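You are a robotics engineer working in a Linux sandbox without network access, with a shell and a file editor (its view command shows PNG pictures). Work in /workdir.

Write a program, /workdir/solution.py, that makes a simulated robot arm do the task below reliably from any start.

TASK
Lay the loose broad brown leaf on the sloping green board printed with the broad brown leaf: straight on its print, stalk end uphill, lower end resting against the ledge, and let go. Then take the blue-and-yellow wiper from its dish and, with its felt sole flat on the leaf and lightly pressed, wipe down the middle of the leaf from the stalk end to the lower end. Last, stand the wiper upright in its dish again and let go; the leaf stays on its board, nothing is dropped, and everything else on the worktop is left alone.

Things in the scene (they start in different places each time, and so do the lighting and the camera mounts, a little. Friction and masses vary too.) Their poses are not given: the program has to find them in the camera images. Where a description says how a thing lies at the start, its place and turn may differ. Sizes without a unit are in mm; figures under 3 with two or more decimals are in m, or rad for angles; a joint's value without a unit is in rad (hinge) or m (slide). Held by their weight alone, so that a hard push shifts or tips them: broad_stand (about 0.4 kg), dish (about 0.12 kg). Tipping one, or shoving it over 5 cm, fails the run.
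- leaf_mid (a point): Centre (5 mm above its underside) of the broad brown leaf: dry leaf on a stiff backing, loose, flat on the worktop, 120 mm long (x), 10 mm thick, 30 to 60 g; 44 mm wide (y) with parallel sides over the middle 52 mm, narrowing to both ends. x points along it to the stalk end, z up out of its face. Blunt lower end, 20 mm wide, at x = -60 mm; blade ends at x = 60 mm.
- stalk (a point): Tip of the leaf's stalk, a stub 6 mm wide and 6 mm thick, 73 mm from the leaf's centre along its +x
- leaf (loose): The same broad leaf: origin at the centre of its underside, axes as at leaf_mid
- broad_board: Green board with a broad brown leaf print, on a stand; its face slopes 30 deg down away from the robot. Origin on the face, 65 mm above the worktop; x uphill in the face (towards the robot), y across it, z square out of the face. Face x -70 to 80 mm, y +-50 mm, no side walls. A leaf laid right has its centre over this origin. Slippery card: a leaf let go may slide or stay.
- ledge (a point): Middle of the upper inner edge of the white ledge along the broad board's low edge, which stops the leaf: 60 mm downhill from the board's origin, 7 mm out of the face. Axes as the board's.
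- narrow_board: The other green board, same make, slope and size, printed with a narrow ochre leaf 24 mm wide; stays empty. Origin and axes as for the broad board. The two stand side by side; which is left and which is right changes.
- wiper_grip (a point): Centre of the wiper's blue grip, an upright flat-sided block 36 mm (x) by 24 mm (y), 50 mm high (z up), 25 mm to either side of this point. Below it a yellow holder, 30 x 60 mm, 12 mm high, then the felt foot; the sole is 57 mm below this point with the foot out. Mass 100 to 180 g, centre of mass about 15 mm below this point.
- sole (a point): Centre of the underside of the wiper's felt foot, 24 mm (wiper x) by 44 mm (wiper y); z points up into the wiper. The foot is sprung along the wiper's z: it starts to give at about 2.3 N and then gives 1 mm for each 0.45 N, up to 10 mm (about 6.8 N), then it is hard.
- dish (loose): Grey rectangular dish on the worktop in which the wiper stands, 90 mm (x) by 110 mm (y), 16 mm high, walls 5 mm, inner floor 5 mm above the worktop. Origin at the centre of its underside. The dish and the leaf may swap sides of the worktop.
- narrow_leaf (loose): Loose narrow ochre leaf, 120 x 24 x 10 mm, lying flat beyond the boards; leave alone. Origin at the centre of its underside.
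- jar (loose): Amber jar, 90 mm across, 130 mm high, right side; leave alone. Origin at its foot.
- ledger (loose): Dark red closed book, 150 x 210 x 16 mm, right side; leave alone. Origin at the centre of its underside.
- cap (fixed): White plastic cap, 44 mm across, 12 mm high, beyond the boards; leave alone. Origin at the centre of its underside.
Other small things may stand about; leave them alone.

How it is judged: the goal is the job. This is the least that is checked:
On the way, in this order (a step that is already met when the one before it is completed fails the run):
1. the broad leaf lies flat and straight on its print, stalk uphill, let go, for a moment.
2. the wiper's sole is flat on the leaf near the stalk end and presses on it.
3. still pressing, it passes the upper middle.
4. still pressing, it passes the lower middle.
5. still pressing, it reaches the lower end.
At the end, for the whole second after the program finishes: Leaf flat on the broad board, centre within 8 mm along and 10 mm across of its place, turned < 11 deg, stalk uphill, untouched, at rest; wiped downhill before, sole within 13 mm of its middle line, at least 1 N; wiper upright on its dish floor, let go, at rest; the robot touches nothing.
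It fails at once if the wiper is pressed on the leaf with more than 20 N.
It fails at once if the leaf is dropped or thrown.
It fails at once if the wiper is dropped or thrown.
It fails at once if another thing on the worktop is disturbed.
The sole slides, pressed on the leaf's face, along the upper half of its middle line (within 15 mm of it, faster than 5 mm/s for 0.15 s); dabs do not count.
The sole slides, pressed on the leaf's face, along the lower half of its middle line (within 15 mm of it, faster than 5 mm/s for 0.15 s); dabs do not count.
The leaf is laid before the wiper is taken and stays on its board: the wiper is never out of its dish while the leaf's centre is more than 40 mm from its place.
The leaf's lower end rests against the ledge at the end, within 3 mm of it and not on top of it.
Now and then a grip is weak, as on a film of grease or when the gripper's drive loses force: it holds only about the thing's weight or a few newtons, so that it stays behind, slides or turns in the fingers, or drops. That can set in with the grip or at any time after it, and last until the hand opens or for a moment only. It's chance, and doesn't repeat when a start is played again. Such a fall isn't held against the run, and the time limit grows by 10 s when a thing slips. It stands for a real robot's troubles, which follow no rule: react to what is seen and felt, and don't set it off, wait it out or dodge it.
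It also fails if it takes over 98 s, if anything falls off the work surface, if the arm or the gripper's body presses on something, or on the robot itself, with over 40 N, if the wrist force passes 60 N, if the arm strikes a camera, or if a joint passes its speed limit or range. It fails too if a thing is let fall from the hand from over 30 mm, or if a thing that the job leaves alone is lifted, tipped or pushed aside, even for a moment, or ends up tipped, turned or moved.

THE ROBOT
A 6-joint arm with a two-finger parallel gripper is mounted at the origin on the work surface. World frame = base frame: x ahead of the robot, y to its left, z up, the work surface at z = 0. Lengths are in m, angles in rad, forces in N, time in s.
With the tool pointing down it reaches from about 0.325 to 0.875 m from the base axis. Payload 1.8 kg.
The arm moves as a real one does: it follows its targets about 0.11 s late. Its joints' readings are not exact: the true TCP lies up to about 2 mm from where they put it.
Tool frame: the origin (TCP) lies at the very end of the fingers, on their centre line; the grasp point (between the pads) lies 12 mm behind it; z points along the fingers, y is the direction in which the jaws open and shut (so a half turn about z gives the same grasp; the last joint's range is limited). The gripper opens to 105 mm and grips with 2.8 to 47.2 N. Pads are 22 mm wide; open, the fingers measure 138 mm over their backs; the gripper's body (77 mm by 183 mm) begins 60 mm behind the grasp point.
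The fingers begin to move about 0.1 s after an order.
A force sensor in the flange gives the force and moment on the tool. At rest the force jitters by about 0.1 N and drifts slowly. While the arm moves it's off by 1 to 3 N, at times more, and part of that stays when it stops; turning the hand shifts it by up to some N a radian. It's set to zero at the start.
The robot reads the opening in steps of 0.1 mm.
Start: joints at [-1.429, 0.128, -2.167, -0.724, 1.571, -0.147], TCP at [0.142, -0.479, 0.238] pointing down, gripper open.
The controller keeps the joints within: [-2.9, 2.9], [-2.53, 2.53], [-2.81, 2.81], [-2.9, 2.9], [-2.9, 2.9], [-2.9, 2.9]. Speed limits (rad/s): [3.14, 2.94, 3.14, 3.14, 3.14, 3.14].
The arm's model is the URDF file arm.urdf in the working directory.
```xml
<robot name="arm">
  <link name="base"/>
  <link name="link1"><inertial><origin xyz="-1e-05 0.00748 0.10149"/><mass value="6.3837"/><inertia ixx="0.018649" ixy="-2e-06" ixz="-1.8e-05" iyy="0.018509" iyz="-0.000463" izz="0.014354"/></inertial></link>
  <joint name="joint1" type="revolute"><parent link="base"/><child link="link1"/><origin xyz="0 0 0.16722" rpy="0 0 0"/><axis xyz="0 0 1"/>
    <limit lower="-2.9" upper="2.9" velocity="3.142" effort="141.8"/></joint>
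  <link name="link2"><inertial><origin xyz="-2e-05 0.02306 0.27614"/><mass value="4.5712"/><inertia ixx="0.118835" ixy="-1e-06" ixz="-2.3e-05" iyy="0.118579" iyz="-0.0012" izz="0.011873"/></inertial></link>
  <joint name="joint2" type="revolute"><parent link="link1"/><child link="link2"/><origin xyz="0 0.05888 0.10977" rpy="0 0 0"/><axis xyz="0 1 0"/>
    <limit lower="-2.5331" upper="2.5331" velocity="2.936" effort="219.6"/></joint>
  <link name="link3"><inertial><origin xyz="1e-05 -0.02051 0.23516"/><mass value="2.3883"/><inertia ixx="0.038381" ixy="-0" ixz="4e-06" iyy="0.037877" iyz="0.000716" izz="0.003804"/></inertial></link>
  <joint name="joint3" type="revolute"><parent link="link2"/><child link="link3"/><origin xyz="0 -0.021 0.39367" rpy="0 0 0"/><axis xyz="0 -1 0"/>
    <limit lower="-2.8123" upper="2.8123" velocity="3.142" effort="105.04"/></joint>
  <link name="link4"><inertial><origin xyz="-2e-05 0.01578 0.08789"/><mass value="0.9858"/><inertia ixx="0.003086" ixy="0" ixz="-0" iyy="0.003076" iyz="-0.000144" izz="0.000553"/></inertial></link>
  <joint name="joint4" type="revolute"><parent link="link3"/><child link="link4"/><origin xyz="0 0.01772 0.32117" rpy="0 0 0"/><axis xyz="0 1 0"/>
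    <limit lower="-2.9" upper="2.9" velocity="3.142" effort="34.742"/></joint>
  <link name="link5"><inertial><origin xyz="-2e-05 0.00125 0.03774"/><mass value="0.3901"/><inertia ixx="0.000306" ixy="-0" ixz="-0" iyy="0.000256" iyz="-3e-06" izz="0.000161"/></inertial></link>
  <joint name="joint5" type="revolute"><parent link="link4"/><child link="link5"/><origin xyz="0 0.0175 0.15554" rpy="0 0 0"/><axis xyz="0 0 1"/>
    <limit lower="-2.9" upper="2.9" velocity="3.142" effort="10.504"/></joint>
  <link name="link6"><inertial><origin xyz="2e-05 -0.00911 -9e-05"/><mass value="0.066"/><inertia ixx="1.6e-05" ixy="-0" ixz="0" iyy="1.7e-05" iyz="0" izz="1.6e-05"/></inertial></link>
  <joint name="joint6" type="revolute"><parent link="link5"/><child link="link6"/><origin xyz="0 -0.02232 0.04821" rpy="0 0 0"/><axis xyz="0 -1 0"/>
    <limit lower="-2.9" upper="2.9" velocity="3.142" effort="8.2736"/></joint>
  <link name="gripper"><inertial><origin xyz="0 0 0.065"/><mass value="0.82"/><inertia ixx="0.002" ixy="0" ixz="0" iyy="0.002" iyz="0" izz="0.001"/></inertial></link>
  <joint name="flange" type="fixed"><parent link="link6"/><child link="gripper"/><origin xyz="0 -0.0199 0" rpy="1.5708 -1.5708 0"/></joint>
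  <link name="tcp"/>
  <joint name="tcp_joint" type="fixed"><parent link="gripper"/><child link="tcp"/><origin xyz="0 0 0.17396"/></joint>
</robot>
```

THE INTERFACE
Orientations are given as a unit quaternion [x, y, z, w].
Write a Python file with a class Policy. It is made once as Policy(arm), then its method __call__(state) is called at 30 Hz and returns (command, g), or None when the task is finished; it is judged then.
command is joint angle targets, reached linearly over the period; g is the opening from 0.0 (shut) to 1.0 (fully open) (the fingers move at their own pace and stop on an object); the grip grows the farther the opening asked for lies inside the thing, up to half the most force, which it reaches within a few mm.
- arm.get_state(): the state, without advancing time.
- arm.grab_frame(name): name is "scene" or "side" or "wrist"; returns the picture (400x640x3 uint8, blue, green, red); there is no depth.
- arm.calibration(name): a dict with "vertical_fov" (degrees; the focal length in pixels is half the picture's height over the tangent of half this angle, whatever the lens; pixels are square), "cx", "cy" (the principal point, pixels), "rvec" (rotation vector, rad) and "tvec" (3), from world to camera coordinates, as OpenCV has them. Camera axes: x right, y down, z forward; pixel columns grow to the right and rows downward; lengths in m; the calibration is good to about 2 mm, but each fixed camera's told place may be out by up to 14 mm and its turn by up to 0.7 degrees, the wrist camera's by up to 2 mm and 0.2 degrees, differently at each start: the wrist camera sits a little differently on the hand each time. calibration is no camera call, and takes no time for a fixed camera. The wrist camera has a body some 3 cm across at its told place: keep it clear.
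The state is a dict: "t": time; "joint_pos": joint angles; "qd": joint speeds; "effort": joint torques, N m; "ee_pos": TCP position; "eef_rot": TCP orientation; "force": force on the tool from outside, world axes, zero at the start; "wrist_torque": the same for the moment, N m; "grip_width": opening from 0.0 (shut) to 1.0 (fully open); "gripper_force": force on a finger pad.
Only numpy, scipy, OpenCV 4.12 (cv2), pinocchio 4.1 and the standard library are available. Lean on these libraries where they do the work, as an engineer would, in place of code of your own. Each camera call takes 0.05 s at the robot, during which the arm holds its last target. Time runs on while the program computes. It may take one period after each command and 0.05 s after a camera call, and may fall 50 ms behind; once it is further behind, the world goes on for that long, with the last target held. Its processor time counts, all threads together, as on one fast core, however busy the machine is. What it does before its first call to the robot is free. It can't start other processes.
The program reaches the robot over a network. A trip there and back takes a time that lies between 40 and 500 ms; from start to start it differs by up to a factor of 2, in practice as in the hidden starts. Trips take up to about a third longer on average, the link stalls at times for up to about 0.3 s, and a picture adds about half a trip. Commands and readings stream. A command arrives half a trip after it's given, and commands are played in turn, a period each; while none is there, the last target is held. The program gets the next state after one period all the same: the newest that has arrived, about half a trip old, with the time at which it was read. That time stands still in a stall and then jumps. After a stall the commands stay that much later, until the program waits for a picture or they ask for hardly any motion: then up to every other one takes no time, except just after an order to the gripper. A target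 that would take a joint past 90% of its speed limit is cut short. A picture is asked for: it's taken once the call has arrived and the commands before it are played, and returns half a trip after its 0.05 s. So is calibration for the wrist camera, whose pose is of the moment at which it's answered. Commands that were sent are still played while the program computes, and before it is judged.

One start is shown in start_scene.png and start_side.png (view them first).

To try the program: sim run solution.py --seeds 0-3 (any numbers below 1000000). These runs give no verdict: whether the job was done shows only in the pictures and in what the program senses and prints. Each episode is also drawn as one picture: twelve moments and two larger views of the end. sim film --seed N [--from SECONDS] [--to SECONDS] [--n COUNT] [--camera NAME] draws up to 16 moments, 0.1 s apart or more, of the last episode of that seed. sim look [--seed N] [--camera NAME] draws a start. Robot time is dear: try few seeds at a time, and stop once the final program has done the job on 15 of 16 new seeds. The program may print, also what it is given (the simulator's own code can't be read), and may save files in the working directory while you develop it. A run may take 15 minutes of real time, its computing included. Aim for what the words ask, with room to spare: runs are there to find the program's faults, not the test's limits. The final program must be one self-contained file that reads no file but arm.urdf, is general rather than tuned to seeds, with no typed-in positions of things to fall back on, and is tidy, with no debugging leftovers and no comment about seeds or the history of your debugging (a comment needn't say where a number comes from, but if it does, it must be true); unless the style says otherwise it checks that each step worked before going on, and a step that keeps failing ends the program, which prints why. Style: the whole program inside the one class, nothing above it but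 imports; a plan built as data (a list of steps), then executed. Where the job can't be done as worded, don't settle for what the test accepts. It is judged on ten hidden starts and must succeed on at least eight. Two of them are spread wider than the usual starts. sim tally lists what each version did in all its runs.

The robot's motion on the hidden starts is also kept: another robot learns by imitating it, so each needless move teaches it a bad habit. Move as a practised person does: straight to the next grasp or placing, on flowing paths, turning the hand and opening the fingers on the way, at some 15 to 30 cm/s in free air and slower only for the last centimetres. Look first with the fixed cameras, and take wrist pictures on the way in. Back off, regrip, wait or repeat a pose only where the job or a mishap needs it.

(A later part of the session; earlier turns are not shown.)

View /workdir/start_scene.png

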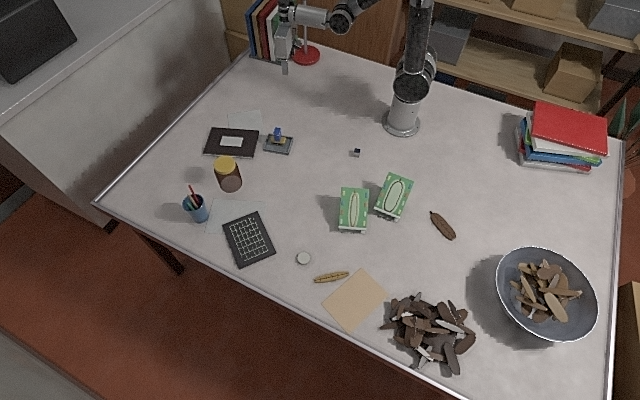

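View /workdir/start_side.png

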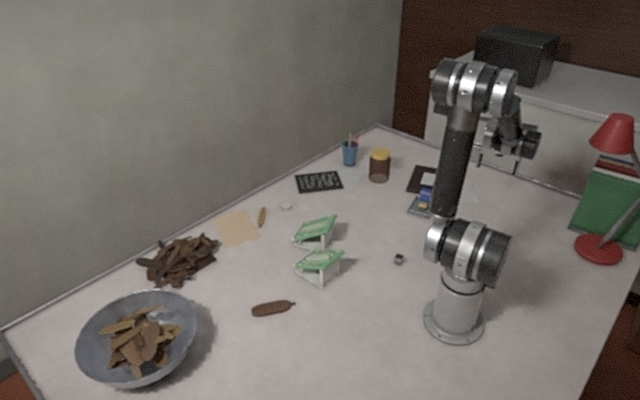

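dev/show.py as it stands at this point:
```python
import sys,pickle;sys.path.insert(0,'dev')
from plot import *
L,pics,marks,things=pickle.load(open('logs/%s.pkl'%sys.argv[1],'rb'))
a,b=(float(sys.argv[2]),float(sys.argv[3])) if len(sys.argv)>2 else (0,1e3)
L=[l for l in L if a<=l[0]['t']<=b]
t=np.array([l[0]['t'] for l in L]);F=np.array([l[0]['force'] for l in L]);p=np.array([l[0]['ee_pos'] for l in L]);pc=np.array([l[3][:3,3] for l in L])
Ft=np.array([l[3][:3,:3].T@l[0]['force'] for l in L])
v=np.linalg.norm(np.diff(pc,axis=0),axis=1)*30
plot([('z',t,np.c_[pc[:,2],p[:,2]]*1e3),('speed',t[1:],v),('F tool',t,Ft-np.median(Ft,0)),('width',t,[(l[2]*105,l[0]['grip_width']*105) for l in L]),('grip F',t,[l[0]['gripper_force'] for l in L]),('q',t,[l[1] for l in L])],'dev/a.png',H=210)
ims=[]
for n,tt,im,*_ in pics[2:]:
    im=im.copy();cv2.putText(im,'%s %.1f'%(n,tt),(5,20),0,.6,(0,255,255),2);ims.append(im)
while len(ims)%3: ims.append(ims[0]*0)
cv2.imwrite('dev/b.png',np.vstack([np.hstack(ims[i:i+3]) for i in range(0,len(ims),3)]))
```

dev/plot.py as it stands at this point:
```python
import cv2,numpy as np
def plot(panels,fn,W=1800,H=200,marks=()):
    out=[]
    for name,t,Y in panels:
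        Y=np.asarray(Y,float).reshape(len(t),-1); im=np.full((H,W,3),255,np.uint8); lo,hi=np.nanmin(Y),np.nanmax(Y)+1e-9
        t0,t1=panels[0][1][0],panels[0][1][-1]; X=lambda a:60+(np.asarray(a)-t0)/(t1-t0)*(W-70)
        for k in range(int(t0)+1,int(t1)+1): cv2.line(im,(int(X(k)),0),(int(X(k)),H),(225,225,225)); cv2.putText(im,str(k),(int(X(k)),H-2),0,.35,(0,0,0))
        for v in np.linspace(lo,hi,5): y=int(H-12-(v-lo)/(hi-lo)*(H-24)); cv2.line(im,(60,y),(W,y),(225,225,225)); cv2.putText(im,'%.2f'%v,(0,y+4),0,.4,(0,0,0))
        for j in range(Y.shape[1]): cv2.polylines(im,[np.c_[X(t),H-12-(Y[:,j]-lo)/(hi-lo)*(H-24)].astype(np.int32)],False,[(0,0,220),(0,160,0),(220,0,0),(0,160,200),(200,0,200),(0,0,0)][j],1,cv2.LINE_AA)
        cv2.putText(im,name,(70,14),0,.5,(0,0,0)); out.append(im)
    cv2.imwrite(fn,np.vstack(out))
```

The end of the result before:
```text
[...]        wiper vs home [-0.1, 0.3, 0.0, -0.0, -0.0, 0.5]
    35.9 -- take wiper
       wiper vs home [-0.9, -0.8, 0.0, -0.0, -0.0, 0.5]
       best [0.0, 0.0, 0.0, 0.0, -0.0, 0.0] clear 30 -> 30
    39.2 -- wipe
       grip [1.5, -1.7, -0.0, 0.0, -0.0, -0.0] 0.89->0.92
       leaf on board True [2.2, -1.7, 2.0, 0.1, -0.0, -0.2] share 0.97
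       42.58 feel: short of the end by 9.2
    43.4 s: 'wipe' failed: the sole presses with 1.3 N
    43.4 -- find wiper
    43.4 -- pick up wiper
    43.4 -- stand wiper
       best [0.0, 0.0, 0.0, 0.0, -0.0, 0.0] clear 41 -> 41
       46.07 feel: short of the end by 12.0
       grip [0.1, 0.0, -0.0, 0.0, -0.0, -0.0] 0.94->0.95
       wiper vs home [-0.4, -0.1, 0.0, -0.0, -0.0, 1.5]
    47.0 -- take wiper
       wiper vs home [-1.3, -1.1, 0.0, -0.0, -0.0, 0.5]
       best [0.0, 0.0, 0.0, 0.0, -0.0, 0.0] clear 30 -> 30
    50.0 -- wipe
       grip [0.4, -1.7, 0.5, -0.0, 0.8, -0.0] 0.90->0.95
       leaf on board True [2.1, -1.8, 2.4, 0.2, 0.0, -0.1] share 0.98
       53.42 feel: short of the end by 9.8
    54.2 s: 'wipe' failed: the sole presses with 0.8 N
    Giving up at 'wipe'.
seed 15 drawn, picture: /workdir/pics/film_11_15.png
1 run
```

```bash
cd /workdir; cat > dev/tr.py <<'E'
import pickle,numpy as np,sys
np.set_printoptions(precision=1,suppress=True,linewidth=170)
L,pics,marks,T=pickle.load(open('logs/%s.pkl'%sys.argv[1],'rb'));B=np.linalg.inv(T['broad']);a,b=map(float,sys.argv[2:4]);k=int(sys.argv[4]) if len(sys.argv)>4 else 1
for st,q,g,C in [l for l in L if a<l[0]['t']<b][::k]:
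    print('%.2f'%st['t'],(B@C)[:3,3]*1e3,(B@np.r_[st['ee_pos'],1])[:3]*1e3,B[:3,:3]@st['force'],'%.1f %.1f'%(st['grip_width']*105,st['gripper_force']))
E
python3 dev/tr.py 98066 19.5 21.5; echo; python3 dev/tr.py 98066 9 13.1 2; echo; python3 dev/tr.py 53068 10.5 12.3 2; echo;  python3 dev/tr.py 79881 9.3 11.8 2; python3 dev/show.py 98066 0 25
```

View /workdir/dev/a.png

```text
19.52 [45.5  1.  56.6] [44.5 -0.1 81.3] [ 1.7  0.6 -0.5] 23.8 23.6
19.53 [45.5  1.  55. ] [44.4  0.2 79.1] [ 1.9  0.5 -1. ] 23.8 23.6
19.58 [45.5  1.1 53.8] [44.3  1.2 72.7] [ 3.   0.7 -1.6] 23.8 23.6
19.61 [45.5  1.1 52.7] [44.3  1.7 69.8] [ 2.5  0.8 -1.8] 23.8 23.6
19.64 [45.5  1.1 51.7] [44.3  2.2 66.2] [ 2.7  1.  -1.4] 23.8 23.6
19.68 [45.5  1.1 50.9] [44.2  2.8 62.4] [ 3.1  0.8 -1. ] 23.8 23.6
19.71 [45.5  1.1 50.3] [44.1  3.  60.5] [ 2.7  1.3 -1.1] 23.8 23.6
19.75 [45.5  1.1 49.7] [43.9  3.3 57.9] [ 2.8  1.1 -1.6] 23.8 23.6
19.77 [45.5  1.1 49.2] [43.9  3.5 56.6] [ 3.3  0.8 -1.2] 23.8 23.6
19.82 [45.5  1.1 48.7] [43.8  3.7 54.9] [ 2.7  1.1 -1. ] 23.8 23.6
19.84 [45.5  1.1 48.3] [43.8  3.9 54. ] [ 3.   0.9 -1.5] 23.8 23.6
19.88 [45.5  1.1 47.8] [43.7  4.  53. ] [ 2.8  0.8 -1.5] 23.8 23.6
19.92 [45.5  1.1 47.3] [43.7  4.1 52.1] [ 2.7  1.  -1.5] 23.8 23.6
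19.95 [45.5  1.1 46.9] [43.7  4.2 51.4] [ 2.7  1.  -0.9] 23.8 23.6
19.96 [45.5  1.1 46.4] [43.7  4.2 51.3] [ 2.9  0.8 -1.3] 23.8 23.6
20.02 [45.5  1.1 45.9] [43.7  4.4 50.4] [ 2.5  0.7 -0.7] 23.8 23.6
20.05 [45.5  1.1 45.5] [43.8  4.3 50. ] [ 2.6  1.5 -1. ] 23.8 23.6
20.08 [45.5  1.1 45. ] [44.   3.9 49.4] [ 2.5  0.8 -1.5] 23.8 23.6
20.11 [45.5  1.2 44.5] [44.1  3.6 49. ] [ 2.6  0.8 -1.2] 23.8 23.6
20.15 [45.5  1.2 44.1] [44.4  3.1 48.2] [ 2.6  1.1 -1.1] 23.8 23.6
20.18 [45.5  1.2 43.6] [44.5  2.7 47.9] [2.9 2.  1.6] 23.8 23.6
20.21 [45.5  1.2 43.2] [44.5  2.4 47.7] [2.8 1.6 1.6] 23.8 23.6
20.24 [45.5  1.2 42.8] [44.6  2.1 47.4] [2.9 1.6 1.8] 23.8 23.6
20.27 [45.5  1.2 42.6] [44.8  1.9 46.9] [2.9 1.4 1.7] 23.8 23.6
20.32 [45.5  1.2 42.5] [44.9  1.7 46.3] [2.9 1.2 2.3] 23.8 23.6
20.34 [45.5  1.2 42.6] [45.   1.5 45.9] [2.8 1.  1.9] 23.8 23.6
20.38 [45.5  1.2 42.9] [45.1  1.3 45.3] [3.5 1.2 2. ] 23.8 23.6
20.40 [45.5  1.2 43.2] [45.2  1.3 44.9] [2.7 1.2 2.5] 23.8 23.6
20.43 [45.4  1.2 43.6] [45.2  1.2 44.4] [3.1 1.4 2.4] 23.8 23.6
20.48 [45.4  1.2 43.9] [45.3  1.2 43.7] [3.2 1.3 3. ] 23.8 23.6
20.52 [45.2  1.2 44.2] [45.4  1.1 43.5] [3.  1.4 3.2] 23.8 23.6
20.55 [44.9  1.1 44.4] [45.4  1.1 43.3] [3.2 1.3 3.1] 23.8 23.6
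20.57 [44.5  1.1 44.5] [45.4  1.1 43.3] [3.3 1.3 3.1] 23.8 23.6
20.61 [43.7  1.1 44.5] [45.4  1.1 43.3] [3.1 1.6 3.6] 23.8 23.6
20.64 [42.8  1.1 44.5] [45.4  1.1 43.3] [3.2 1.5 2.9] 23.8 23.6
20.68 [41.6  1.1 44.5] [45.4  1.1 43.3] [3.5 1.5 3.1] 23.8 23.6
20.69 [40.2  1.1 44.5] [45.4  1.1 43.3] [3.1 1.5 3.4] 23.8 23.6
20.73 [38.7  1.1 44.5] [45.4  1.1 43.3] [3.5 1.1 3. ] 23.8 23.6
20.77 [37.1  1.1 44.5] [45.4  1.1 43.3] [3.2 1.4 3.6] 23.8 23.6
20.79 [35.5  1.  44.5] [45.4  1.1 43.3] [3.5 1.1 3.3] 23.8 23.6
20.84 [33.8  1.  44.6] [45.2  0.9 44. ] [3.3 1.9 1.7] 23.8 23.6
20.86 [32.1  1.  44.6] [45.   0.7 44.7] [3.3 1.4 2.1] 23.8 23.6
20.92 [30.5  1.  44.6] [44.  -0.1 47.2] [ 3.1  1.4 -1. ] 23.8 23.6
20.95 [28.8  0.9 44.6] [43.1 -0.5 47.8] [ 3.4  1.4 -0.9] 23.8 23.6
20.98 [27.1  0.9 44.7] [41.8 -0.9 47.9] [ 2.9  1.  -0.9] 23.8 23.6
21.01 [25.5  0.9 44.9] [40.6 -1.2 47.6] [ 3.1  0.9 -1.2] 23.8 23.6
21.04 [24.   0.9 45.4] [39.  -1.5 46.9] [3.2 0.7 0.4] 23.8 23.6
21.08 [22.6  0.9 46.4] [36.6 -2.1 46.1] [3.3 1.4 1.5] 23.8 23.6
21.12 [21.5  0.8 48. ] [34.7 -2.6 45.5] [3.5 1.4 1.8] 23.8 23.6
21.15 [20.5  0.8 50.4] [32.9 -3.  44.9] [3.6 1.4 1.5] 23.8 23.6
21.18 [19.8  0.7 53.6] [31.2 -3.2 44.4] [3.7 1.9 2.4] 23.8 23.6
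21.22 [19.4  0.7 57.5] [29.5 -3.4 44.1] [3.3 0.6 2.5] 23.8 23.6
21.25 [19.5  0.6 61.7] [27.8 -3.3 44.1] [3.5 0.8 2.2] 23.8 23.6
21.27 [20.3  0.4 65.8] [26.5 -3.1 44.4] [3.6 0.7 2.1] 23.8 23.6
21.32 [22.   0.1 69.3] [24.6 -2.5 45.3] [3.3 1.1 1.4] 23.8 23.6
21.35 [24.7 -0.4 71.8] [23.2 -2.  46.6] [3.4 0.9 0.6] 23.8 23.6
21.38 [28.5 -1.1 73. ] [22.1 -1.4 48.4] [ 2.8  1.  -2.3] 23.8 23.6
21.42 [33.6 -2.  72.7] [21.4 -1.  50.8] [ 2.1  1.  -2.3] 23.8 23.6
21.44 [39.7 -3.1 71.2] [20.9 -0.8 53. ] [ 2.2  0.7 -2. ] 23.8 23.6
21.48 [46.7 -4.4 68.6] [20.5 -0.8 56.4] [ 2.2  0.3 -2.3] 23.8 23.6

9.18 [35.1  9.9 90. ] [35.2 10.5 90.7] [ 3.2  1.  -0.3] 43.5 23.6
9.18 [34.5  9.7 88.6] [35.2 10.5 90.7] [ 3.2  1.  -0.3] 43.5 23.6
9.18 [32.8  9.1 84.7] [35.2 10.5 90.7] [ 3.2  1.  -0.3] 43.5 23.6
9.18 [29.9  8.1 77.9] [35.2 10.5 90.7] [ 3.2  1.  -0.3] 43.5 23.6
9.44 [25.8  6.7 68.6] [35.2 10.  90.3] [ 2.8  1.4 -0.5] 43.5 23.6
9.51 [21.3  5.1 58.1] [35.2 10.  90.3] [ 3.5  1.6 -0.7] 43.5 23.6
9.58 [16.7  3.6 47.4] [35.2  9.9 90.2] [ 3.3  1.5 -0.3] 43.5 23.6
9.64 [12.2  2.1 37.2] [35.1  9.8 89.9] [ 3.6  1.7 -0. ] 43.5 23.6
9.72 [ 8.4  0.8 28.3] [34.1  9.1 88.9] [ 3.6  1.7 -0. ] 43.5 23.6
9.78 [ 5.3  0.  21.4] [30.8  7.7 85.3] [3.1 1.5 0.5] 43.5 23.6
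9.84 [ 3.1 -0.3 16.7] [27.7  6.7 77.7] [3.4 0.8 0.1] 43.5 23.6
9.90 [ 1.5 -0.4 13.2] [24.2  5.6 68.5] [ 2.8  0.9 -0.1] 43.5 23.6
9.98 [-0.  -0.4 10.3] [18.5  3.7 54.6] [2.6 0.3 0. ] 43.5 23.6
10.04 [-1.5 -0.4  7.8] [14.5  2.4 45. ] [2.9 0.6 0.1] 43.5 23.6
10.12 [-3.  -0.4  5.9] [ 9.9  1.  33.7] [ 3.7  0.9 -0.3] 43.5 23.6
10.18 [-4.5 -0.4  4.8] [ 6.9  0.1 26.3] [ 2.9  1.3 -1. ] 43.5 23.6
10.24 [-5.8 -0.5  4.4] [ 4.1 -0.4 19.8] [ 3.4  1.  -0.4] 43.5 23.6
10.32 [-6.8 -0.5  4.4] [ 1.9 -0.6 14.8] [ 3.1  1.2 -0.7] 43.5 23.6
10.38 [-7.5 -0.5  4.4] [ 0.4 -0.6 12. ] [ 3.7  1.1 -0.6] 43.5 23.6
10.45 [-8.1 -0.5  4.4] [-1.  -0.6  9.8] [ 3.4  1.4 -0.4] 43.5 23.6
10.52 [-8.6 -0.5  4.4] [-2.3 -0.7  7.8] [ 3.6  1.5 -0. ] 43.5 23.6
10.57 [-9.  -0.5  4.4] [-3.4 -0.7  6. ] [3.4 1.2 0.3] 43.5 23.6
10.65 [-9.5 -0.6  4.4] [-4.3 -0.5  3.1] [ 3.6  0.9 -0.8] 43.5 23.6
10.70 [-10.   -0.6   4.4] [-4.8 -0.4  1.8] [5.5 1.5 7.5] 43.5 23.6
10.78 [-10.4  -0.6   4.4] [-5.8 -0.5  0.8] [3.7 0.9 0.6] 43.5 23.6
10.85 [-10.9  -0.6   4.4] [-6.7 -0.9  1.3] [ 3.5  1.1 -0.4] 43.5 23.6
10.91 [-11.4  -0.6   4.4] [-7.5 -1.3  2. ] [ 4.5  1.3 -1.2] 43.5 23.6
10.94 [-11.8  -0.6   4.4] [-7.9 -1.5  2.5] [ 4.6  1.4 -0.8] 43.5 23.6
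10.94 [-12.3  -0.6   4.4] [-7.9 -1.5  2.5] [ 4.6  1.4 -0.8] 43.5 23.6
11.12 [-12.7  -0.6   4.4] [-9.7 -2.3  4.3] [ 4.5  1.2 -0.9] 43.5 23.6
11.18 [-13.2  -0.6   4.4] [-10.2  -2.5   4.5] [ 4.5  1.6 -0.4] 43.5 23.6
11.25 [-13.5  -0.6   4.4] [-10.3  -2.5   4.2] [ 4.5  1.2 -0.5] 43.5 23.6
11.31 [-13.8  -0.6   4.4] [-10.6  -2.6   4.1] [ 4.6  1.5 -0.1] 43.5 23.6
11.38 [-13.9  -0.6   4.4] [-11.   -2.7   4.1] [ 4.1  1.7 -0.2] 43.5 23.6
11.43 [-13.9  -0.6   4.4] [-11.3  -2.7   4. ] [ 4.1  1.4 -0.5] 43.5 23.6
11.49 [-13.9  -0.6   4.4] [-11.6  -2.8   4. ] [ 4.1  1.7 -0.4] 43.5 23.6
11.58 [-13.9  -0.6   4.4] [-12.2  -2.8   3.9] [ 4.1  1.6 -0.1] 43.5 23.6
11.65 [-13.9  -0.6   4.4] [-12.5  -2.9   3.8] [ 4.7  1.1 -0.5] 43.5 23.6
11.72 [-13.9  -0.6   4.4] [-13.   -2.5   4. ] [4.8 1.3 0.4] 43.5 23.6
11.78 [-13.3  -0.6   4.4] [-13.5  -1.9   4.3] [4.3 0.7 0.6] 43.5 23.6
11.84 [-12.9  -0.6   4.4] [-13.7  -1.4   4.4] [4.8 0.5 0.3] 43.5 23.6
11.91 [-12.9  -0.6   4.3] [-13.8  -1.1   4.5] [4.8 0.8 0.5] 43.5 23.6
11.97 [-12.9  -0.6   4.2] [-13.9  -1.    4.5] [5.2 0.6 0.9] 43.5 23.6
12.04 [-12.9  -0.6   4. ] [-13.9  -0.9   4.5] [5.  0.6 0.8] 43.5 23.6
12.11 [-12.9  -0.6   3.6] [-13.9  -0.9   4.5] [5.2 0.9 0.9] 43.5 23.6
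12.18 [-12.9  -0.6   3.2] [-13.9  -0.9   4.5] [4.8 0.6 1. ] 43.5 23.6
12.23 [-12.9  -0.6   2.7] [-13.9  -0.9   4.5] [4.7 0.7 1. ] 43.5 23.6
12.32 [-12.9  -0.6   2.3] [-13.9  -0.9   4.5] [5.2 0.7 1. ] 43.5 23.6
12.38 [-12.9  -0.6   1.8] [-13.8  -0.9   4.4] [5.2 1.  6.1] 43.5 23.6
12.45 [-12.9  -0.6   3.6] [-13.7  -0.8   4.3] [10.3  1.1 11.6] 43.5 23.6
12.52 [-12.9  -0.6   4.4] [-13.8  -0.8   4.3] [14.5  2.7 15.6] 43.5 23.6
12.56 [-12.9  -0.6   4.4] [-13.8  -0.8   4.2] [17.3  3.  18.4] 43.5 23.6
12.65 [-12.9  -0.6   4.4] [-13.8  -0.9   4.2] [17.5  3.3 18. ] 43.5 23.6
12.72 [-12.9  -0.6   4.4] [-13.8  -0.8   4.2] [17.3  3.6 18.2] 43.5 23.6
12.78 [-12.9  -0.6   4.4] [-13.8  -0.7   3.6] [3.4 0.5 0.7] 50.0 0.0
12.84 [-12.9  -0.6   4.5] [-13.7  -0.6   3.1] [ 3.1  1.8 -2.5] 58.8 0.0

10.51 [17.3 -1.2 53.5] [33.2 -1.7 85.3] [-1.4  5.1  3.3] 45.2 22.3
10.57 [11.9 -0.9 43. ] [29.4 -1.2 78.4] [-1.2  6.2  2.6] 45.2 22.3
10.63 [ 7.  -0.7 33.4] [25.2 -0.7 69.9] [-1.7  6.7  2.9] 45.2 22.3
10.70 [ 2.9 -0.5 25.6] [19.8 -0.5 58.7] [-0.8  4.4  2.7] 45.2 22.3
10.77 [ 0.  -0.4 19.9] [14.2 -0.2 47.3] [-0.9  5.5  2.3] 45.2 22.3
10.83 [-1.9 -0.4 15.9] [ 8.9  0.1 36.4] [-1.4  6.1  2.7] 45.2 22.3
10.90 [-3.5 -0.4 12.8] [ 4.3  0.3 26.7] [-2.2  5.6  2.2] 45.2 22.3
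10.96 [-5.  -0.4 10.1] [ 1.1  0.3 19.8] [-1.5  5.8  2.3] 45.2 22.3
11.03 [-6.4 -0.4  7.8] [-1.5  0.1 14.1] [-1.8  5.7  2.2] 45.2 22.3
11.10 [-7.9 -0.3  6.3] [-2.  -0.1 11.4] [-1.4  6.2  2. ] 45.2 22.3
11.17 [-9.4 -0.3  5.6] [-3.  -0.2 10.8] [-0.9  6.   1.9] 45.2 22.3
11.22 [-10.5  -0.3   5.5] [-5.   0.  11.1] [-1.   5.5  2.6] 45.2 22.3
11.30 [-11.4  -0.3   5.4] [-7.   0.1 10.2] [-1.   5.3  2.8] 45.2 22.3
11.38 [-12.   -0.3   5.4] [-8.3  0.   7.7] [-1.6  6.2  2.7] 45.2 22.3
11.44 [-12.5  -0.3   5.4] [-9.  -0.1  5.3] [-1.2  6.   4. ] 45.2 22.3
11.51 [-13.   -0.3   5.4] [-10.1  -0.1   4.5] [-0.6  5.6  4.9] 45.2 22.4
11.55 [-12.3  -0.3   5.4] [-10.7  -0.    4.6] [6.2 5.1 9.6] 45.2 22.6
11.64 [-10.4  -0.3   5.4] [-11.8   0.2   5.2] [3.9 5.  8. ] 45.2 22.5
11.70 [-10.4  -0.3   5.4] [-12.3   0.2   5.5] [5.2 5.3 8.7] 45.2 22.6
11.77 [-10.4  -0.3   5.5] [-12.5   0.3   5.6] [5.3 5.6 9.5] 45.2 22.6
11.83 [-10.4  -0.3   5.5] [-12.5   0.3   5.6] [5.1 5.  9. ] 45.2 22.6
11.89 [-10.4  -0.3   5.5] [-12.5   0.3   5.6] [5.1 5.2 9.3] 45.2 22.6
11.97 [-10.4  -0.3   5.5] [-12.5   0.3   5.6] [5.5 5.1 9.5] 45.2 22.6
12.03 [-10.4  -0.3   5.5] [-12.4   0.2   5.2] [-0.3  5.7  1.2] 47.4 0.0
12.10 [-10.4  -0.3   5.5] [-12.4   0.3   5.3] [-1.   5.8  2.6] 56.9 0.0

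9.32 [11.6 -2.8 15.3] [20.6 -6.5 48.9] [ 1.9  0.6 -0.8] 48.9 20.6
9.38 [10.2 -2.8 12.4] [18.  -7.1 39.5] [ 0.9 -0.  -0.3] 48.9 20.6
9.46 [ 8.7 -2.8  9.9] [14.9 -7.7 28.6] [ 1.3  0.2 -0.8] 48.9 20.6
9.52 [ 7.2 -2.8  8. ] [13.  -7.8 23.1] [ 1.6 -0.3 -0.8] 48.9 20.6
9.59 [ 5.7 -2.8  6.9] [11.1 -7.7 18. ] [ 0.9 -0.3 -0.8] 48.9 20.6
9.65 [ 4.4 -2.8  6.5] [ 9.8 -7.5 15.1] [ 1.5 -0.7 -0.5] 48.9 20.6
9.72 [ 3.4 -2.8  6.5] [ 8.4 -6.4 12. ] [ 1.8 -0.1 -0.3] 48.9 20.6
9.78 [ 2.6 -2.8  6.5] [ 7.3 -5.4 10. ] [ 1.4 -0.1 -0.2] 48.9 20.6
9.85 [ 2.1 -2.8  6.5] [ 6.1 -4.5  7.9] [ 1.4  0.  -0.2] 48.9 20.6
9.93 [ 1.6 -2.8  6.5] [ 5.4 -4.1  5.4] [ 0.9 -0.4 -0.5] 48.9 20.6
9.98 [ 1.2 -2.8  6.5] [ 4.8 -3.9  4.3] [ 4.  -0.5  8.9] 48.9 20.7
10.05 [ 2.  -2.8  6.5] [ 3.9 -3.7  4.3] [ 2.7 -0.2  5.1] 48.9 20.7
10.12 [ 4.2 -2.8  6.5] [ 3.3 -3.6  4.3] [ 2.4 -0.5  3.7] 48.9 20.7
10.18 [ 4.2 -2.8  6.5] [ 2.7 -3.5  4.4] [ 1.6 -0.4  0.4] 48.9 20.6
10.25 [ 4.2 -2.8  6.4] [ 1.9 -3.3  4.5] [ 1.3 -0.3 -0.5] 48.9 20.6
10.32 [ 4.2 -2.8  6.2] [ 1.6 -3.2  4.5] [ 1.3 -0.2 -0.7] 48.9 20.6
10.38 [ 4.2 -2.8  5.9] [ 1.7 -3.2  4.4] [ 1.1 -0.1 -0.8] 48.9 20.6
10.45 [ 4.2 -2.8  5.5] [ 1.7 -3.2  4.5] [ 1.2  0.3 -0.8] 48.9 20.6
10.47 [ 4.2 -2.8  5.1] [ 1.6 -3.2  4.5] [ 1.4  0.2 -0.6] 48.9 20.6
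10.47 [ 4.2 -2.8  4.6] [ 1.6 -3.2  4.5] [ 1.4  0.2 -0.6] 48.9 20.6
10.47 [ 4.2 -2.8  4.2] [ 1.6 -3.2  4.5] [ 1.4  0.2 -0.6] 48.9 20.6
10.71 [ 4.2 -2.8  3.7] [ 3.3 -2.3  5. ] [ 0.6 -0.2 -0.3] 48.9 20.6
10.77 [ 4.2 -2.8  3.2] [ 3.7 -2.3  5.3] [ 0.9 -0.5 -0.6] 48.9 20.6
10.85 [ 4.2 -2.8  2.8] [ 4.2 -2.4  5.2] [ 0.7 -0.3 -0.6] 48.9 20.6
10.91 [ 4.2 -2.8  2.3] [ 4.6 -2.6  4.6] [ 0.9 -0.3 -0.7] 48.9 20.6
10.97 [ 4.2 -2.8  2.8] [ 4.6 -2.6  4.4] [ 1.5 -0.1  1. ] 48.9 20.6
11.04 [ 4.2 -2.8  4.4] [ 4.3 -2.6  4.3] [1.5 0.  1.6] 48.9 20.6
11.12 [ 4.2 -2.8  4.4] [ 4.1 -2.5  4.3] [ 2.1 -0.2  3.1] 48.9 20.6
11.18 [ 4.2 -2.8  4.4] [ 4.  -2.5  4.3] [ 2.4 -0.5  4.8] 48.9 20.6
11.25 [ 4.2 -2.8  4.4] [ 3.8 -2.5  4.2] [ 2.7 -0.5  6.4] 48.9 20.6
11.32 [ 4.2 -2.8  4.4] [ 3.8 -2.5  4.2] [ 2.3 -0.3  6.7] 48.9 20.6
11.38 [ 4.2 -2.8  4.4] [ 3.8 -2.5  4.2] [ 2.  -0.1  4.3] 48.9 20.6
11.46 [ 4.2 -2.8  4.4] [ 3.8 -2.5  4.2] [1.9 0.3 0.7] 49.6 0.0
11.52 [ 4.2 -2.8  4.4] [ 3.8 -2.5  4.1] [1.3 0.2 0.3] 56.6 0.0
```

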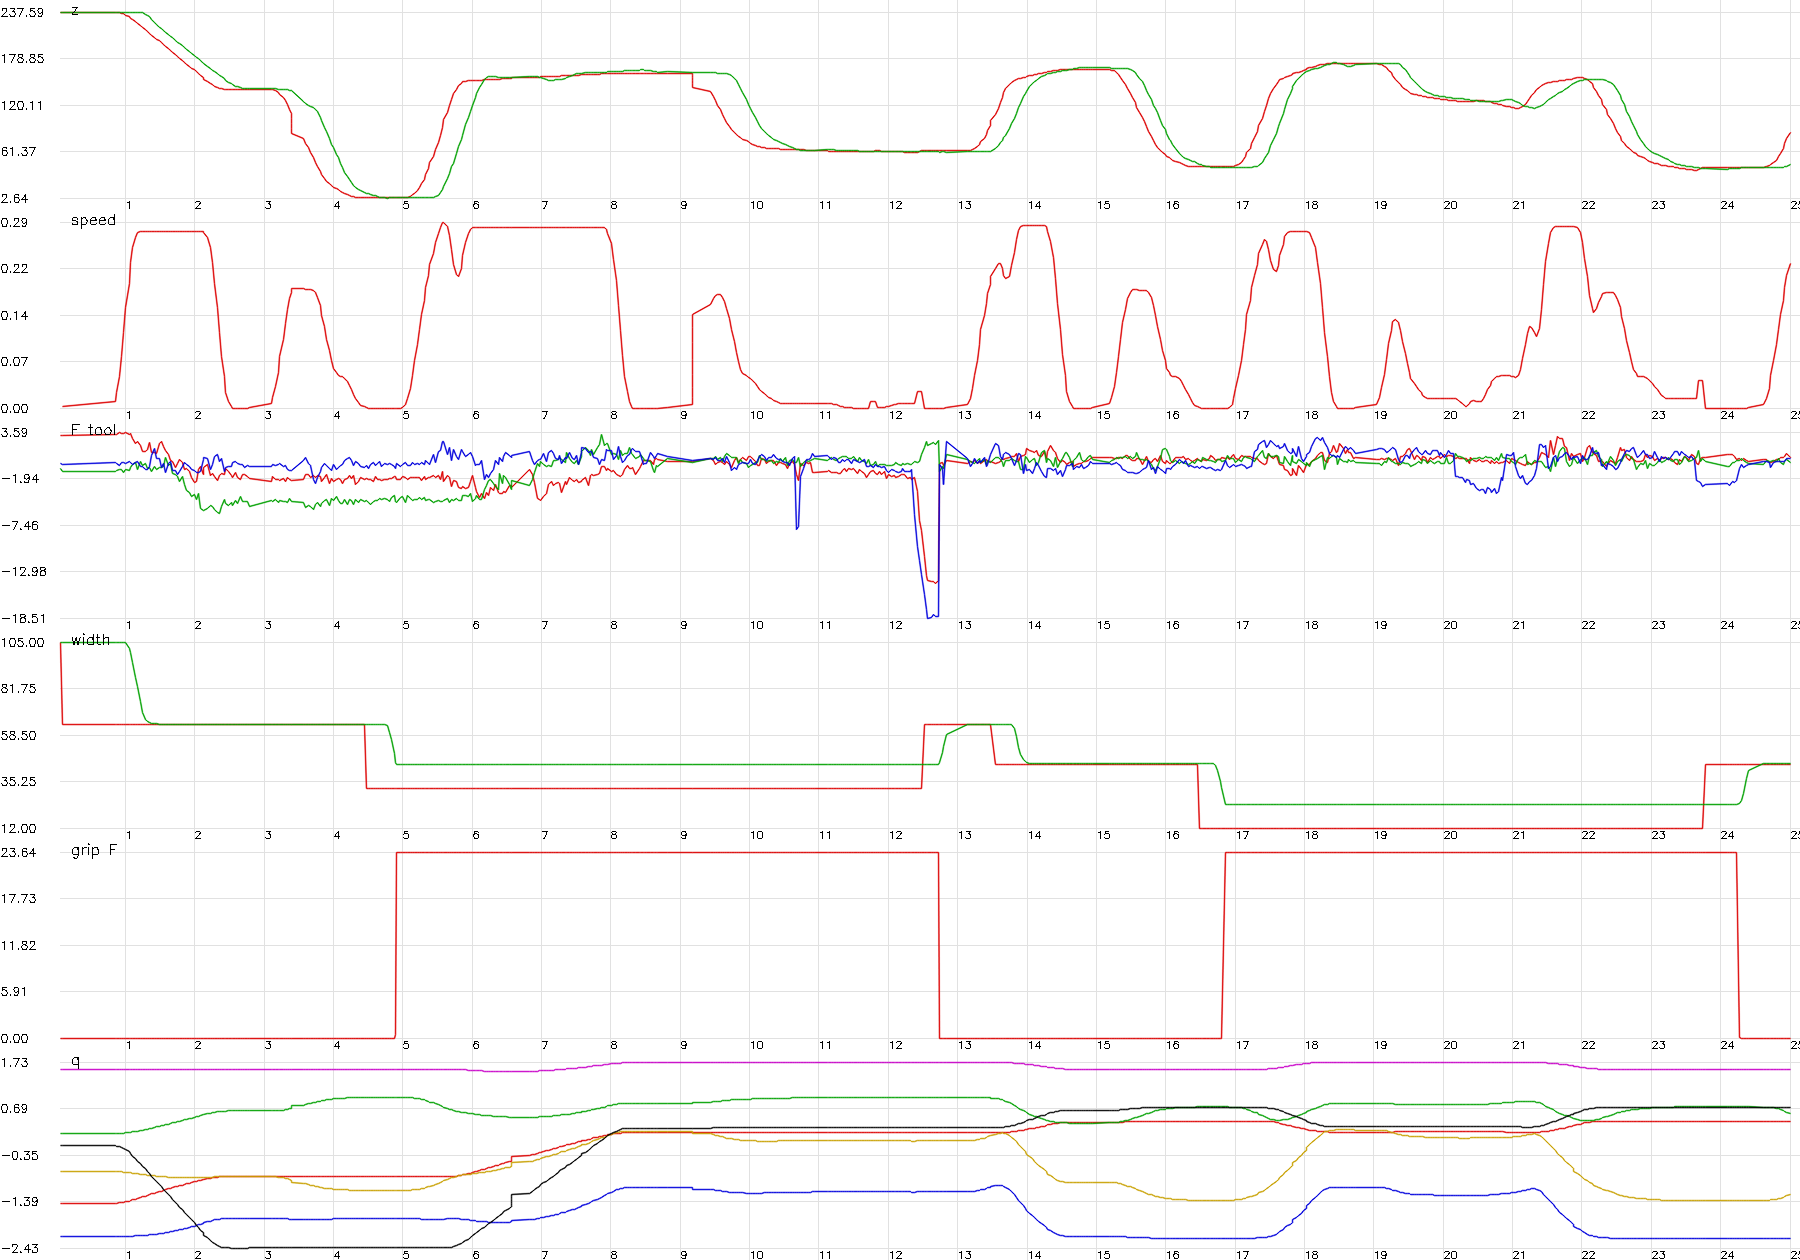

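```bash
cd /workdir; cat > dev/t9.py <<'E'
import pickle,numpy as np,sys,pinocchio as pin
sys.path.insert(0,'dev')
from plot import plot
m=pin.buildModelFromUrdf('arm.urdf');d=m.createData()
L=pickle.load(open('logs/%s.pkl'%sys.argv[1],'rb'))[0];a,b=map(float,sys.argv[2:4]);lag=int(sys.argv[4])
I=[i for i,l in enumerate(L) if a<l[0]['t']<b]
t=np.array([L[i][0]['t'] for i in I]);q=np.array([L[i][0]['joint_pos'] for i in I]);c=np.array([L[i-lag][1] for i in I])
tau=np.array([L[i][0]['effort']-pin.computeGeneralizedGravity(m,d,L[i][0]['joint_pos']) for i in I]);qd=np.array([L[i][0]['qd'] for i in I])
P=[]
for j in (0,1,2): P+=[('q%d'%(j+1),t,np.clip((np.c_[c[:,j],q[:,j]]-q[len(q)//2,j])*1e3,-30,30))]
P+=[('err',t,np.clip((c-q)[:,:4]*1e3,-10,10)),('tau',t,tau[:,:4]),('qd',t,np.clip(qd[:,:4],-.05,.05))]
plot(P,'dev/a.png',H=230)
E
python3 dev/t9.py 98066 19.2 21.6 7
```

View /workdir/dev/a.png

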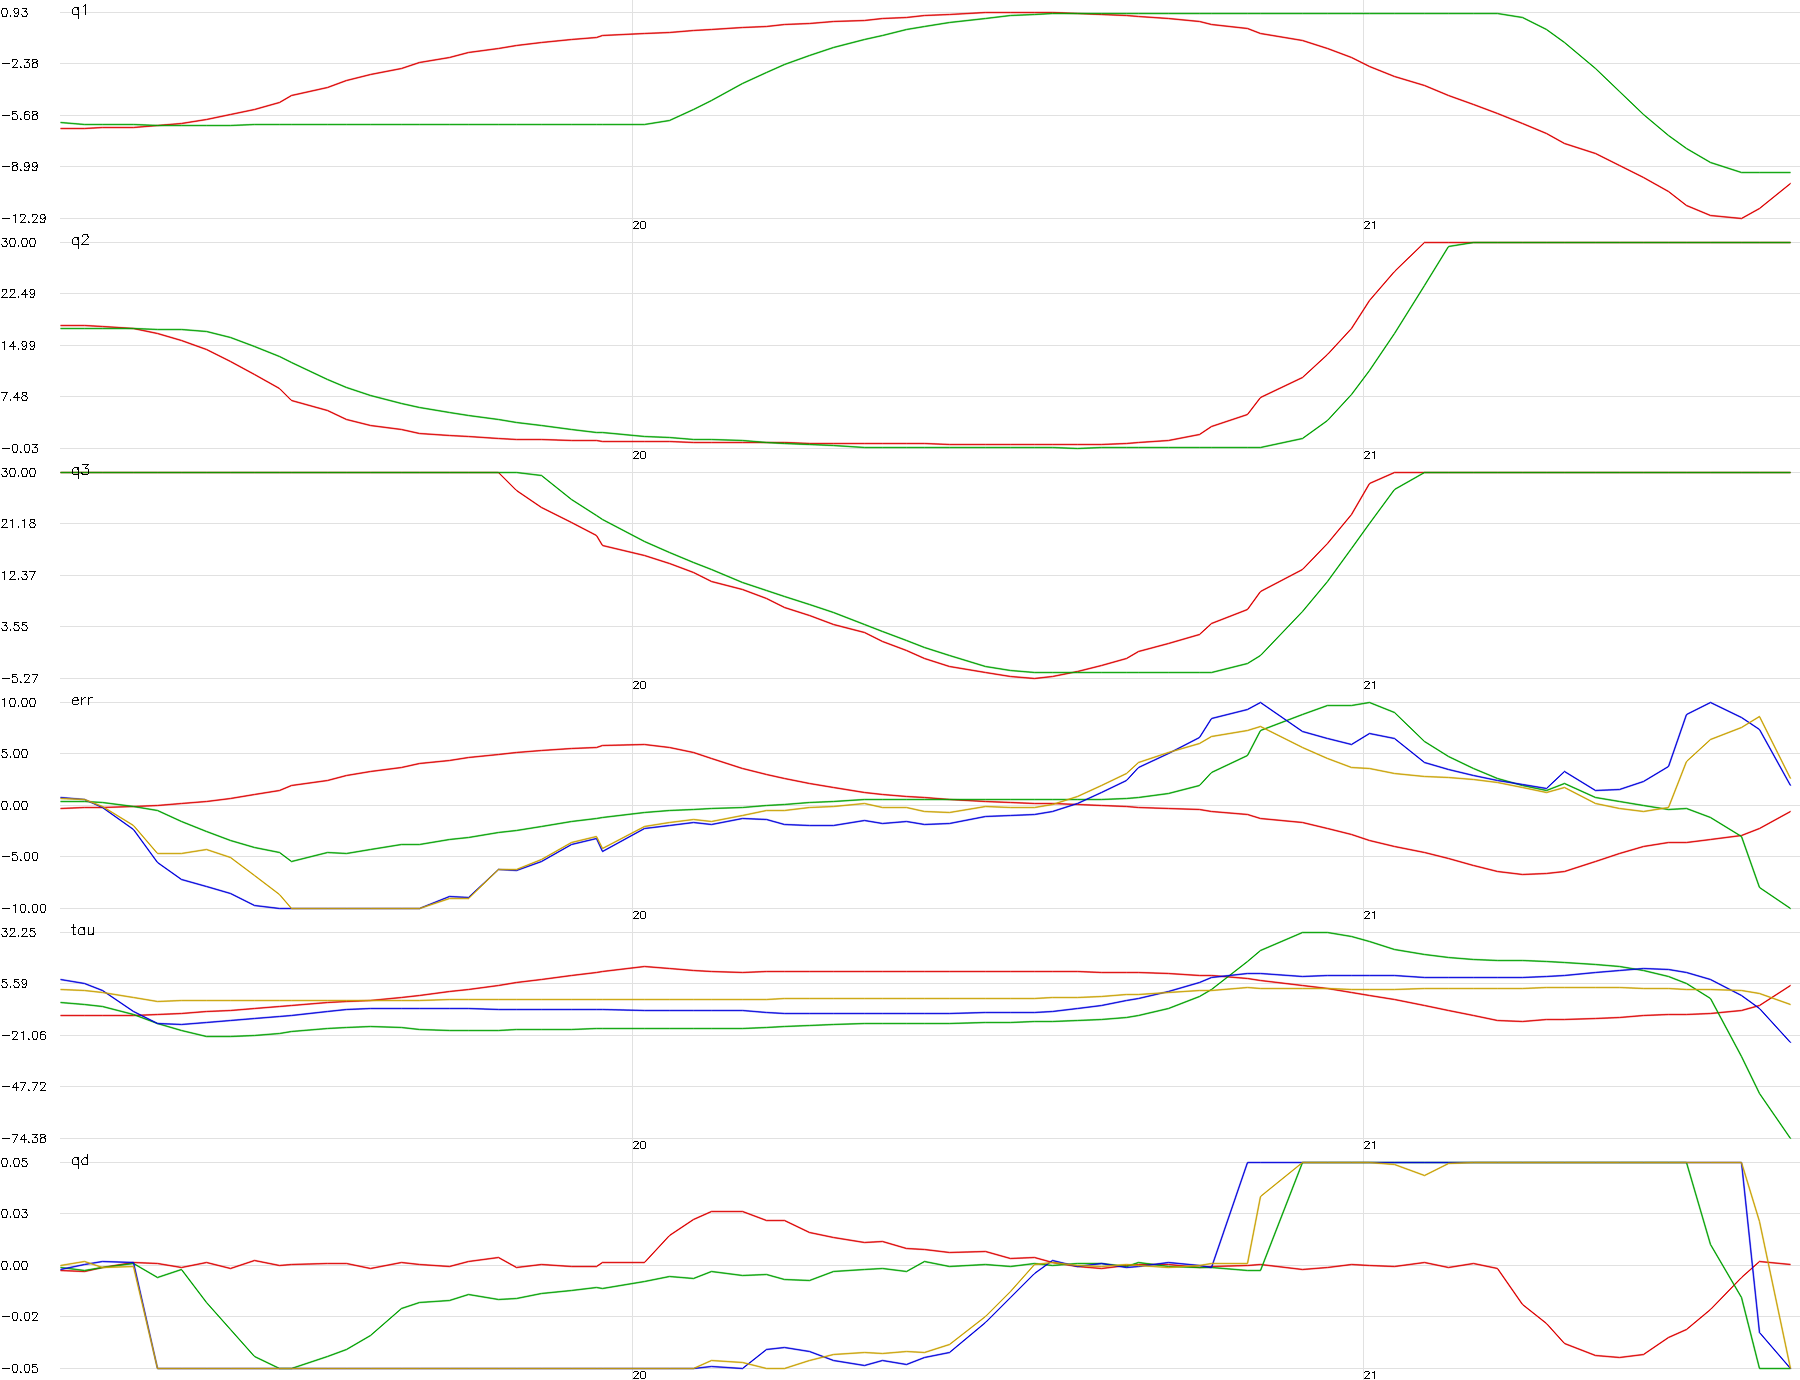

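```bash
cd /workdir; cat > dev/t10.py <<'E'
import pickle,numpy as np,sys,glob,pinocchio as pin
np.set_printoptions(precision=3,suppress=True,linewidth=170)
m=pin.buildModelFromUrdf('arm.urdf');d=m.createData()
R={j:[] for j in range(6)}
for fn in glob.glob('logs/*.pkl'):
    L=pickle.load(open(fn,'rb'))[0];t=np.array([l[0]['t'] for l in L]);dt=np.diff(t)
    cut=np.r_[0,np.where((dt>.09)|(dt==0))[0]+1,len(t)]
    Q=np.array([l[0]['joint_pos'] for l in L]);C=np.array([l[1] for l in L]);QD=np.array([l[0]['qd'] for l in L])
    TAU=np.array([l[0]['effort']-pin.computeGeneralizedGravity(m,d,l[0]['joint_pos']) for l in L])
    fr=[]
    for j in range(6):
        k=(abs(QD[:,j])>.02)&(abs(QD[:,j])<.12); fr.append(np.median(TAU[k,j]*np.sign(QD[k,j])))
    print(fn,'friction',np.array(fr))
    for a,b in zip(cut[:-1],cut[1:]):
        if b-a<50: continue
        tt=t[a:b];tc=np.arange(b-a)/30; tc+=np.median(tt-tc); g=np.arange(tt[0],tt[-1],1/240)
        from scipy.interpolate import CubicHermiteSpline as H
        for j in range(6):
            if np.ptp(TAU[a:b,j])<1.5*fr[j]: continue
            q=H(tt,Q[a:b,j],QD[a:b,j])(g);best=None
            for T in np.arange(.05,.35,.004):
                c=np.interp(g-T,tc,C[a:b,j]);e=c-q
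                X=np.c_[e,np.cumsum(e)/240,np.gradient(c,g),-np.gradient(q,g),np.ones(len(g))];X=np.array([np.interp(tt,g,x) for x in X.T]).T
                x=np.linalg.lstsq(X,TAU[a:b,j],rcond=None)[0];r=np.std(X@x-TAU[a:b,j])/fr[j]
                if best is None or r<best[0]: best=(r,T,*x[:4],fr[j]/x[0]*1e3,x[1]/x[0])
            R[j].append(best)
for j in range(6):
    r=np.array(R[j]);r=r[np.argsort(r[:,0])][:8];print(j);print(r)
E
python3 dev/t10.py
```

```text
logs/98066.pkl friction [11.427 17.154  8.445  2.796  0.919  0.692]
logs/85372.pkl friction [11.412 16.03   8.381  2.792  0.901  0.701]
logs/67126.pkl friction [11.486 15.985  8.419  2.845  0.908  0.69 ]
logs/79881.pkl friction [11.38  17.096  8.17   2.983  0.92   0.691]
logs/57404.pkl friction [ 9.501 16.189  8.647  2.849  0.92   0.695]
logs/53068.pkl friction [11.385 16.024  8.138  2.913  0.916  0.693]
0
[[   0.001    0.166  705.224 8131.558   45.397   -0.542   13.473   11.53 ]
 [   0.014    0.234 1978.427 7801.079  127.848  141.967    5.754    3.943]
 [   0.016    0.202 1728.092  364.62   -54.793  149.384    6.585    0.211]
 [   0.017    0.254 1908.747 8087.588  192.596  168.059    5.962    4.237]
 [   0.025    0.218 1982.075 8367.498  183.793  171.837    5.795    4.222]
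 [   0.027    0.25  1538.867 8218.972  145.485  114.232    7.416    5.341]
 [   0.027    0.194 2181.966   48.198   45.465  154.233    5.218    0.022]
 [   0.028    0.294 2062.388 8491.262  165.647  175.653    5.534    4.117]]
1
[[    0.029     0.222  2118.054  6358.92    252.127   159.873     8.099     3.002]
 [    0.044     0.262  2608.274 11644.807   356.68    256.82      6.555     4.465]
 [    0.08      0.154  3246.111   323.901    -5.14    252.267     4.925     0.1  ]
 [    0.087     0.074  2422.025    10.885  -176.778   214.446     6.616     0.004]
 [    0.101     0.23   3686.844   501.671     2.332   210.311     4.637     0.136]
 [    0.104     0.214  2765.666 10513.327   293.4     241.251     5.78      3.801]
 [    0.111     0.134  2502.437   533.479   -28.754   227.906     6.406     0.213]
 [    0.118     0.19   3009.613   376.73     60.55    206.57      5.324     0.125]]
2
[[   0.081    0.082 1031.723  611.406  -53.733   86.378    8.123    0.593]
 [   0.084    0.25   802.614 5629.879  128.432  109.968   10.139    7.014]
 [   0.085    0.226  432.704 1570.     120.043   51.993   19.516    3.628]
 [   0.091    0.066  239.8    812.656   25.358    7.932   36.058    3.389]
 [   0.1      0.17  1557.273  -19.484  -44.001   95.735    5.246   -0.013]
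 [   0.107    0.334 1037.195 6236.311   61.655   40.907    7.877    6.013]
 [   0.109    0.138 1546.234  -34.312  -32.867   89.415    5.445   -0.022]
 [   0.11     0.114 1668.866 -341.555 -122.646  121.686    5.022   -0.205]]
3
[[   0.087    0.25   352.06  2119.172   21.727    7.909    8.093    6.019]
 [   0.091    0.234  287.494 1567.025   15.265    6.818   10.134    5.451]
 [   0.095    0.186  436.241   17.429   -5.646   14.719    6.679    0.04 ]
 [   0.097    0.138  194.766   12.58    -3.757   12.679   14.959    0.065]
 [   0.108    0.146  361.579  957.237   -8.238   17.031    7.733    2.647]
 [   0.117    0.186  232.422   -5.474    2.331   13.74    12.834   -0.024]
 [   0.139    0.142   84.533  114.739    8.176   12.211   33.076    1.357]
 [   0.149    0.194  423.334    3.526    0.83    16.577    6.605    0.008]]
4
[[   0.006    0.122   86.235 1594.763  -10.29    -0.852   10.669   18.493]
 [   0.012    0.254  386.424 1531.555   10.346    3.7      2.38     3.963]
 [   0.017    0.214  380.449 1556.257    8.883    4.311    2.387    4.091]
 [   0.023    0.158  152.383  989.929   -3.712    2.33     6.008    6.496]
 [   0.024    0.29   437.012 1741.624   14.405    8.493    2.062    3.985]
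 [   0.03     0.254  375.048 1628.991   14.237    2.464    2.45     4.343]
 [   0.031    0.182  174.878  737.617   -3.572    3.505    5.259    4.218]
 [   0.032    0.202  247.779 1158.001    7.374   -0.275    3.636    4.674]]
5
[[   0.008    0.294  327.632 1282.295   19.477    1.964    2.122    3.914]
 [   0.014    0.242  313.457 1123.375    5.035    1.253    2.206    3.584]
 [   0.015    0.198  194.012  733.509   10.724    5.391    3.615    3.781]
 [   0.034    0.214  313.9   1275.928    6.127    1.613    2.197    4.065]
 [   0.047    0.226  200.767  789.34    13.904    5.677    3.446    3.932]
 [   0.055    0.23   263.5   1108.884   11.404   -2.952    2.629    4.208]
 [   0.068    0.078  105.904  251.753   -8.281   -0.576    6.533    2.377]
 [   0.074    0.186  106.098  552.931   15.264    5.119    6.553    5.212]]
```

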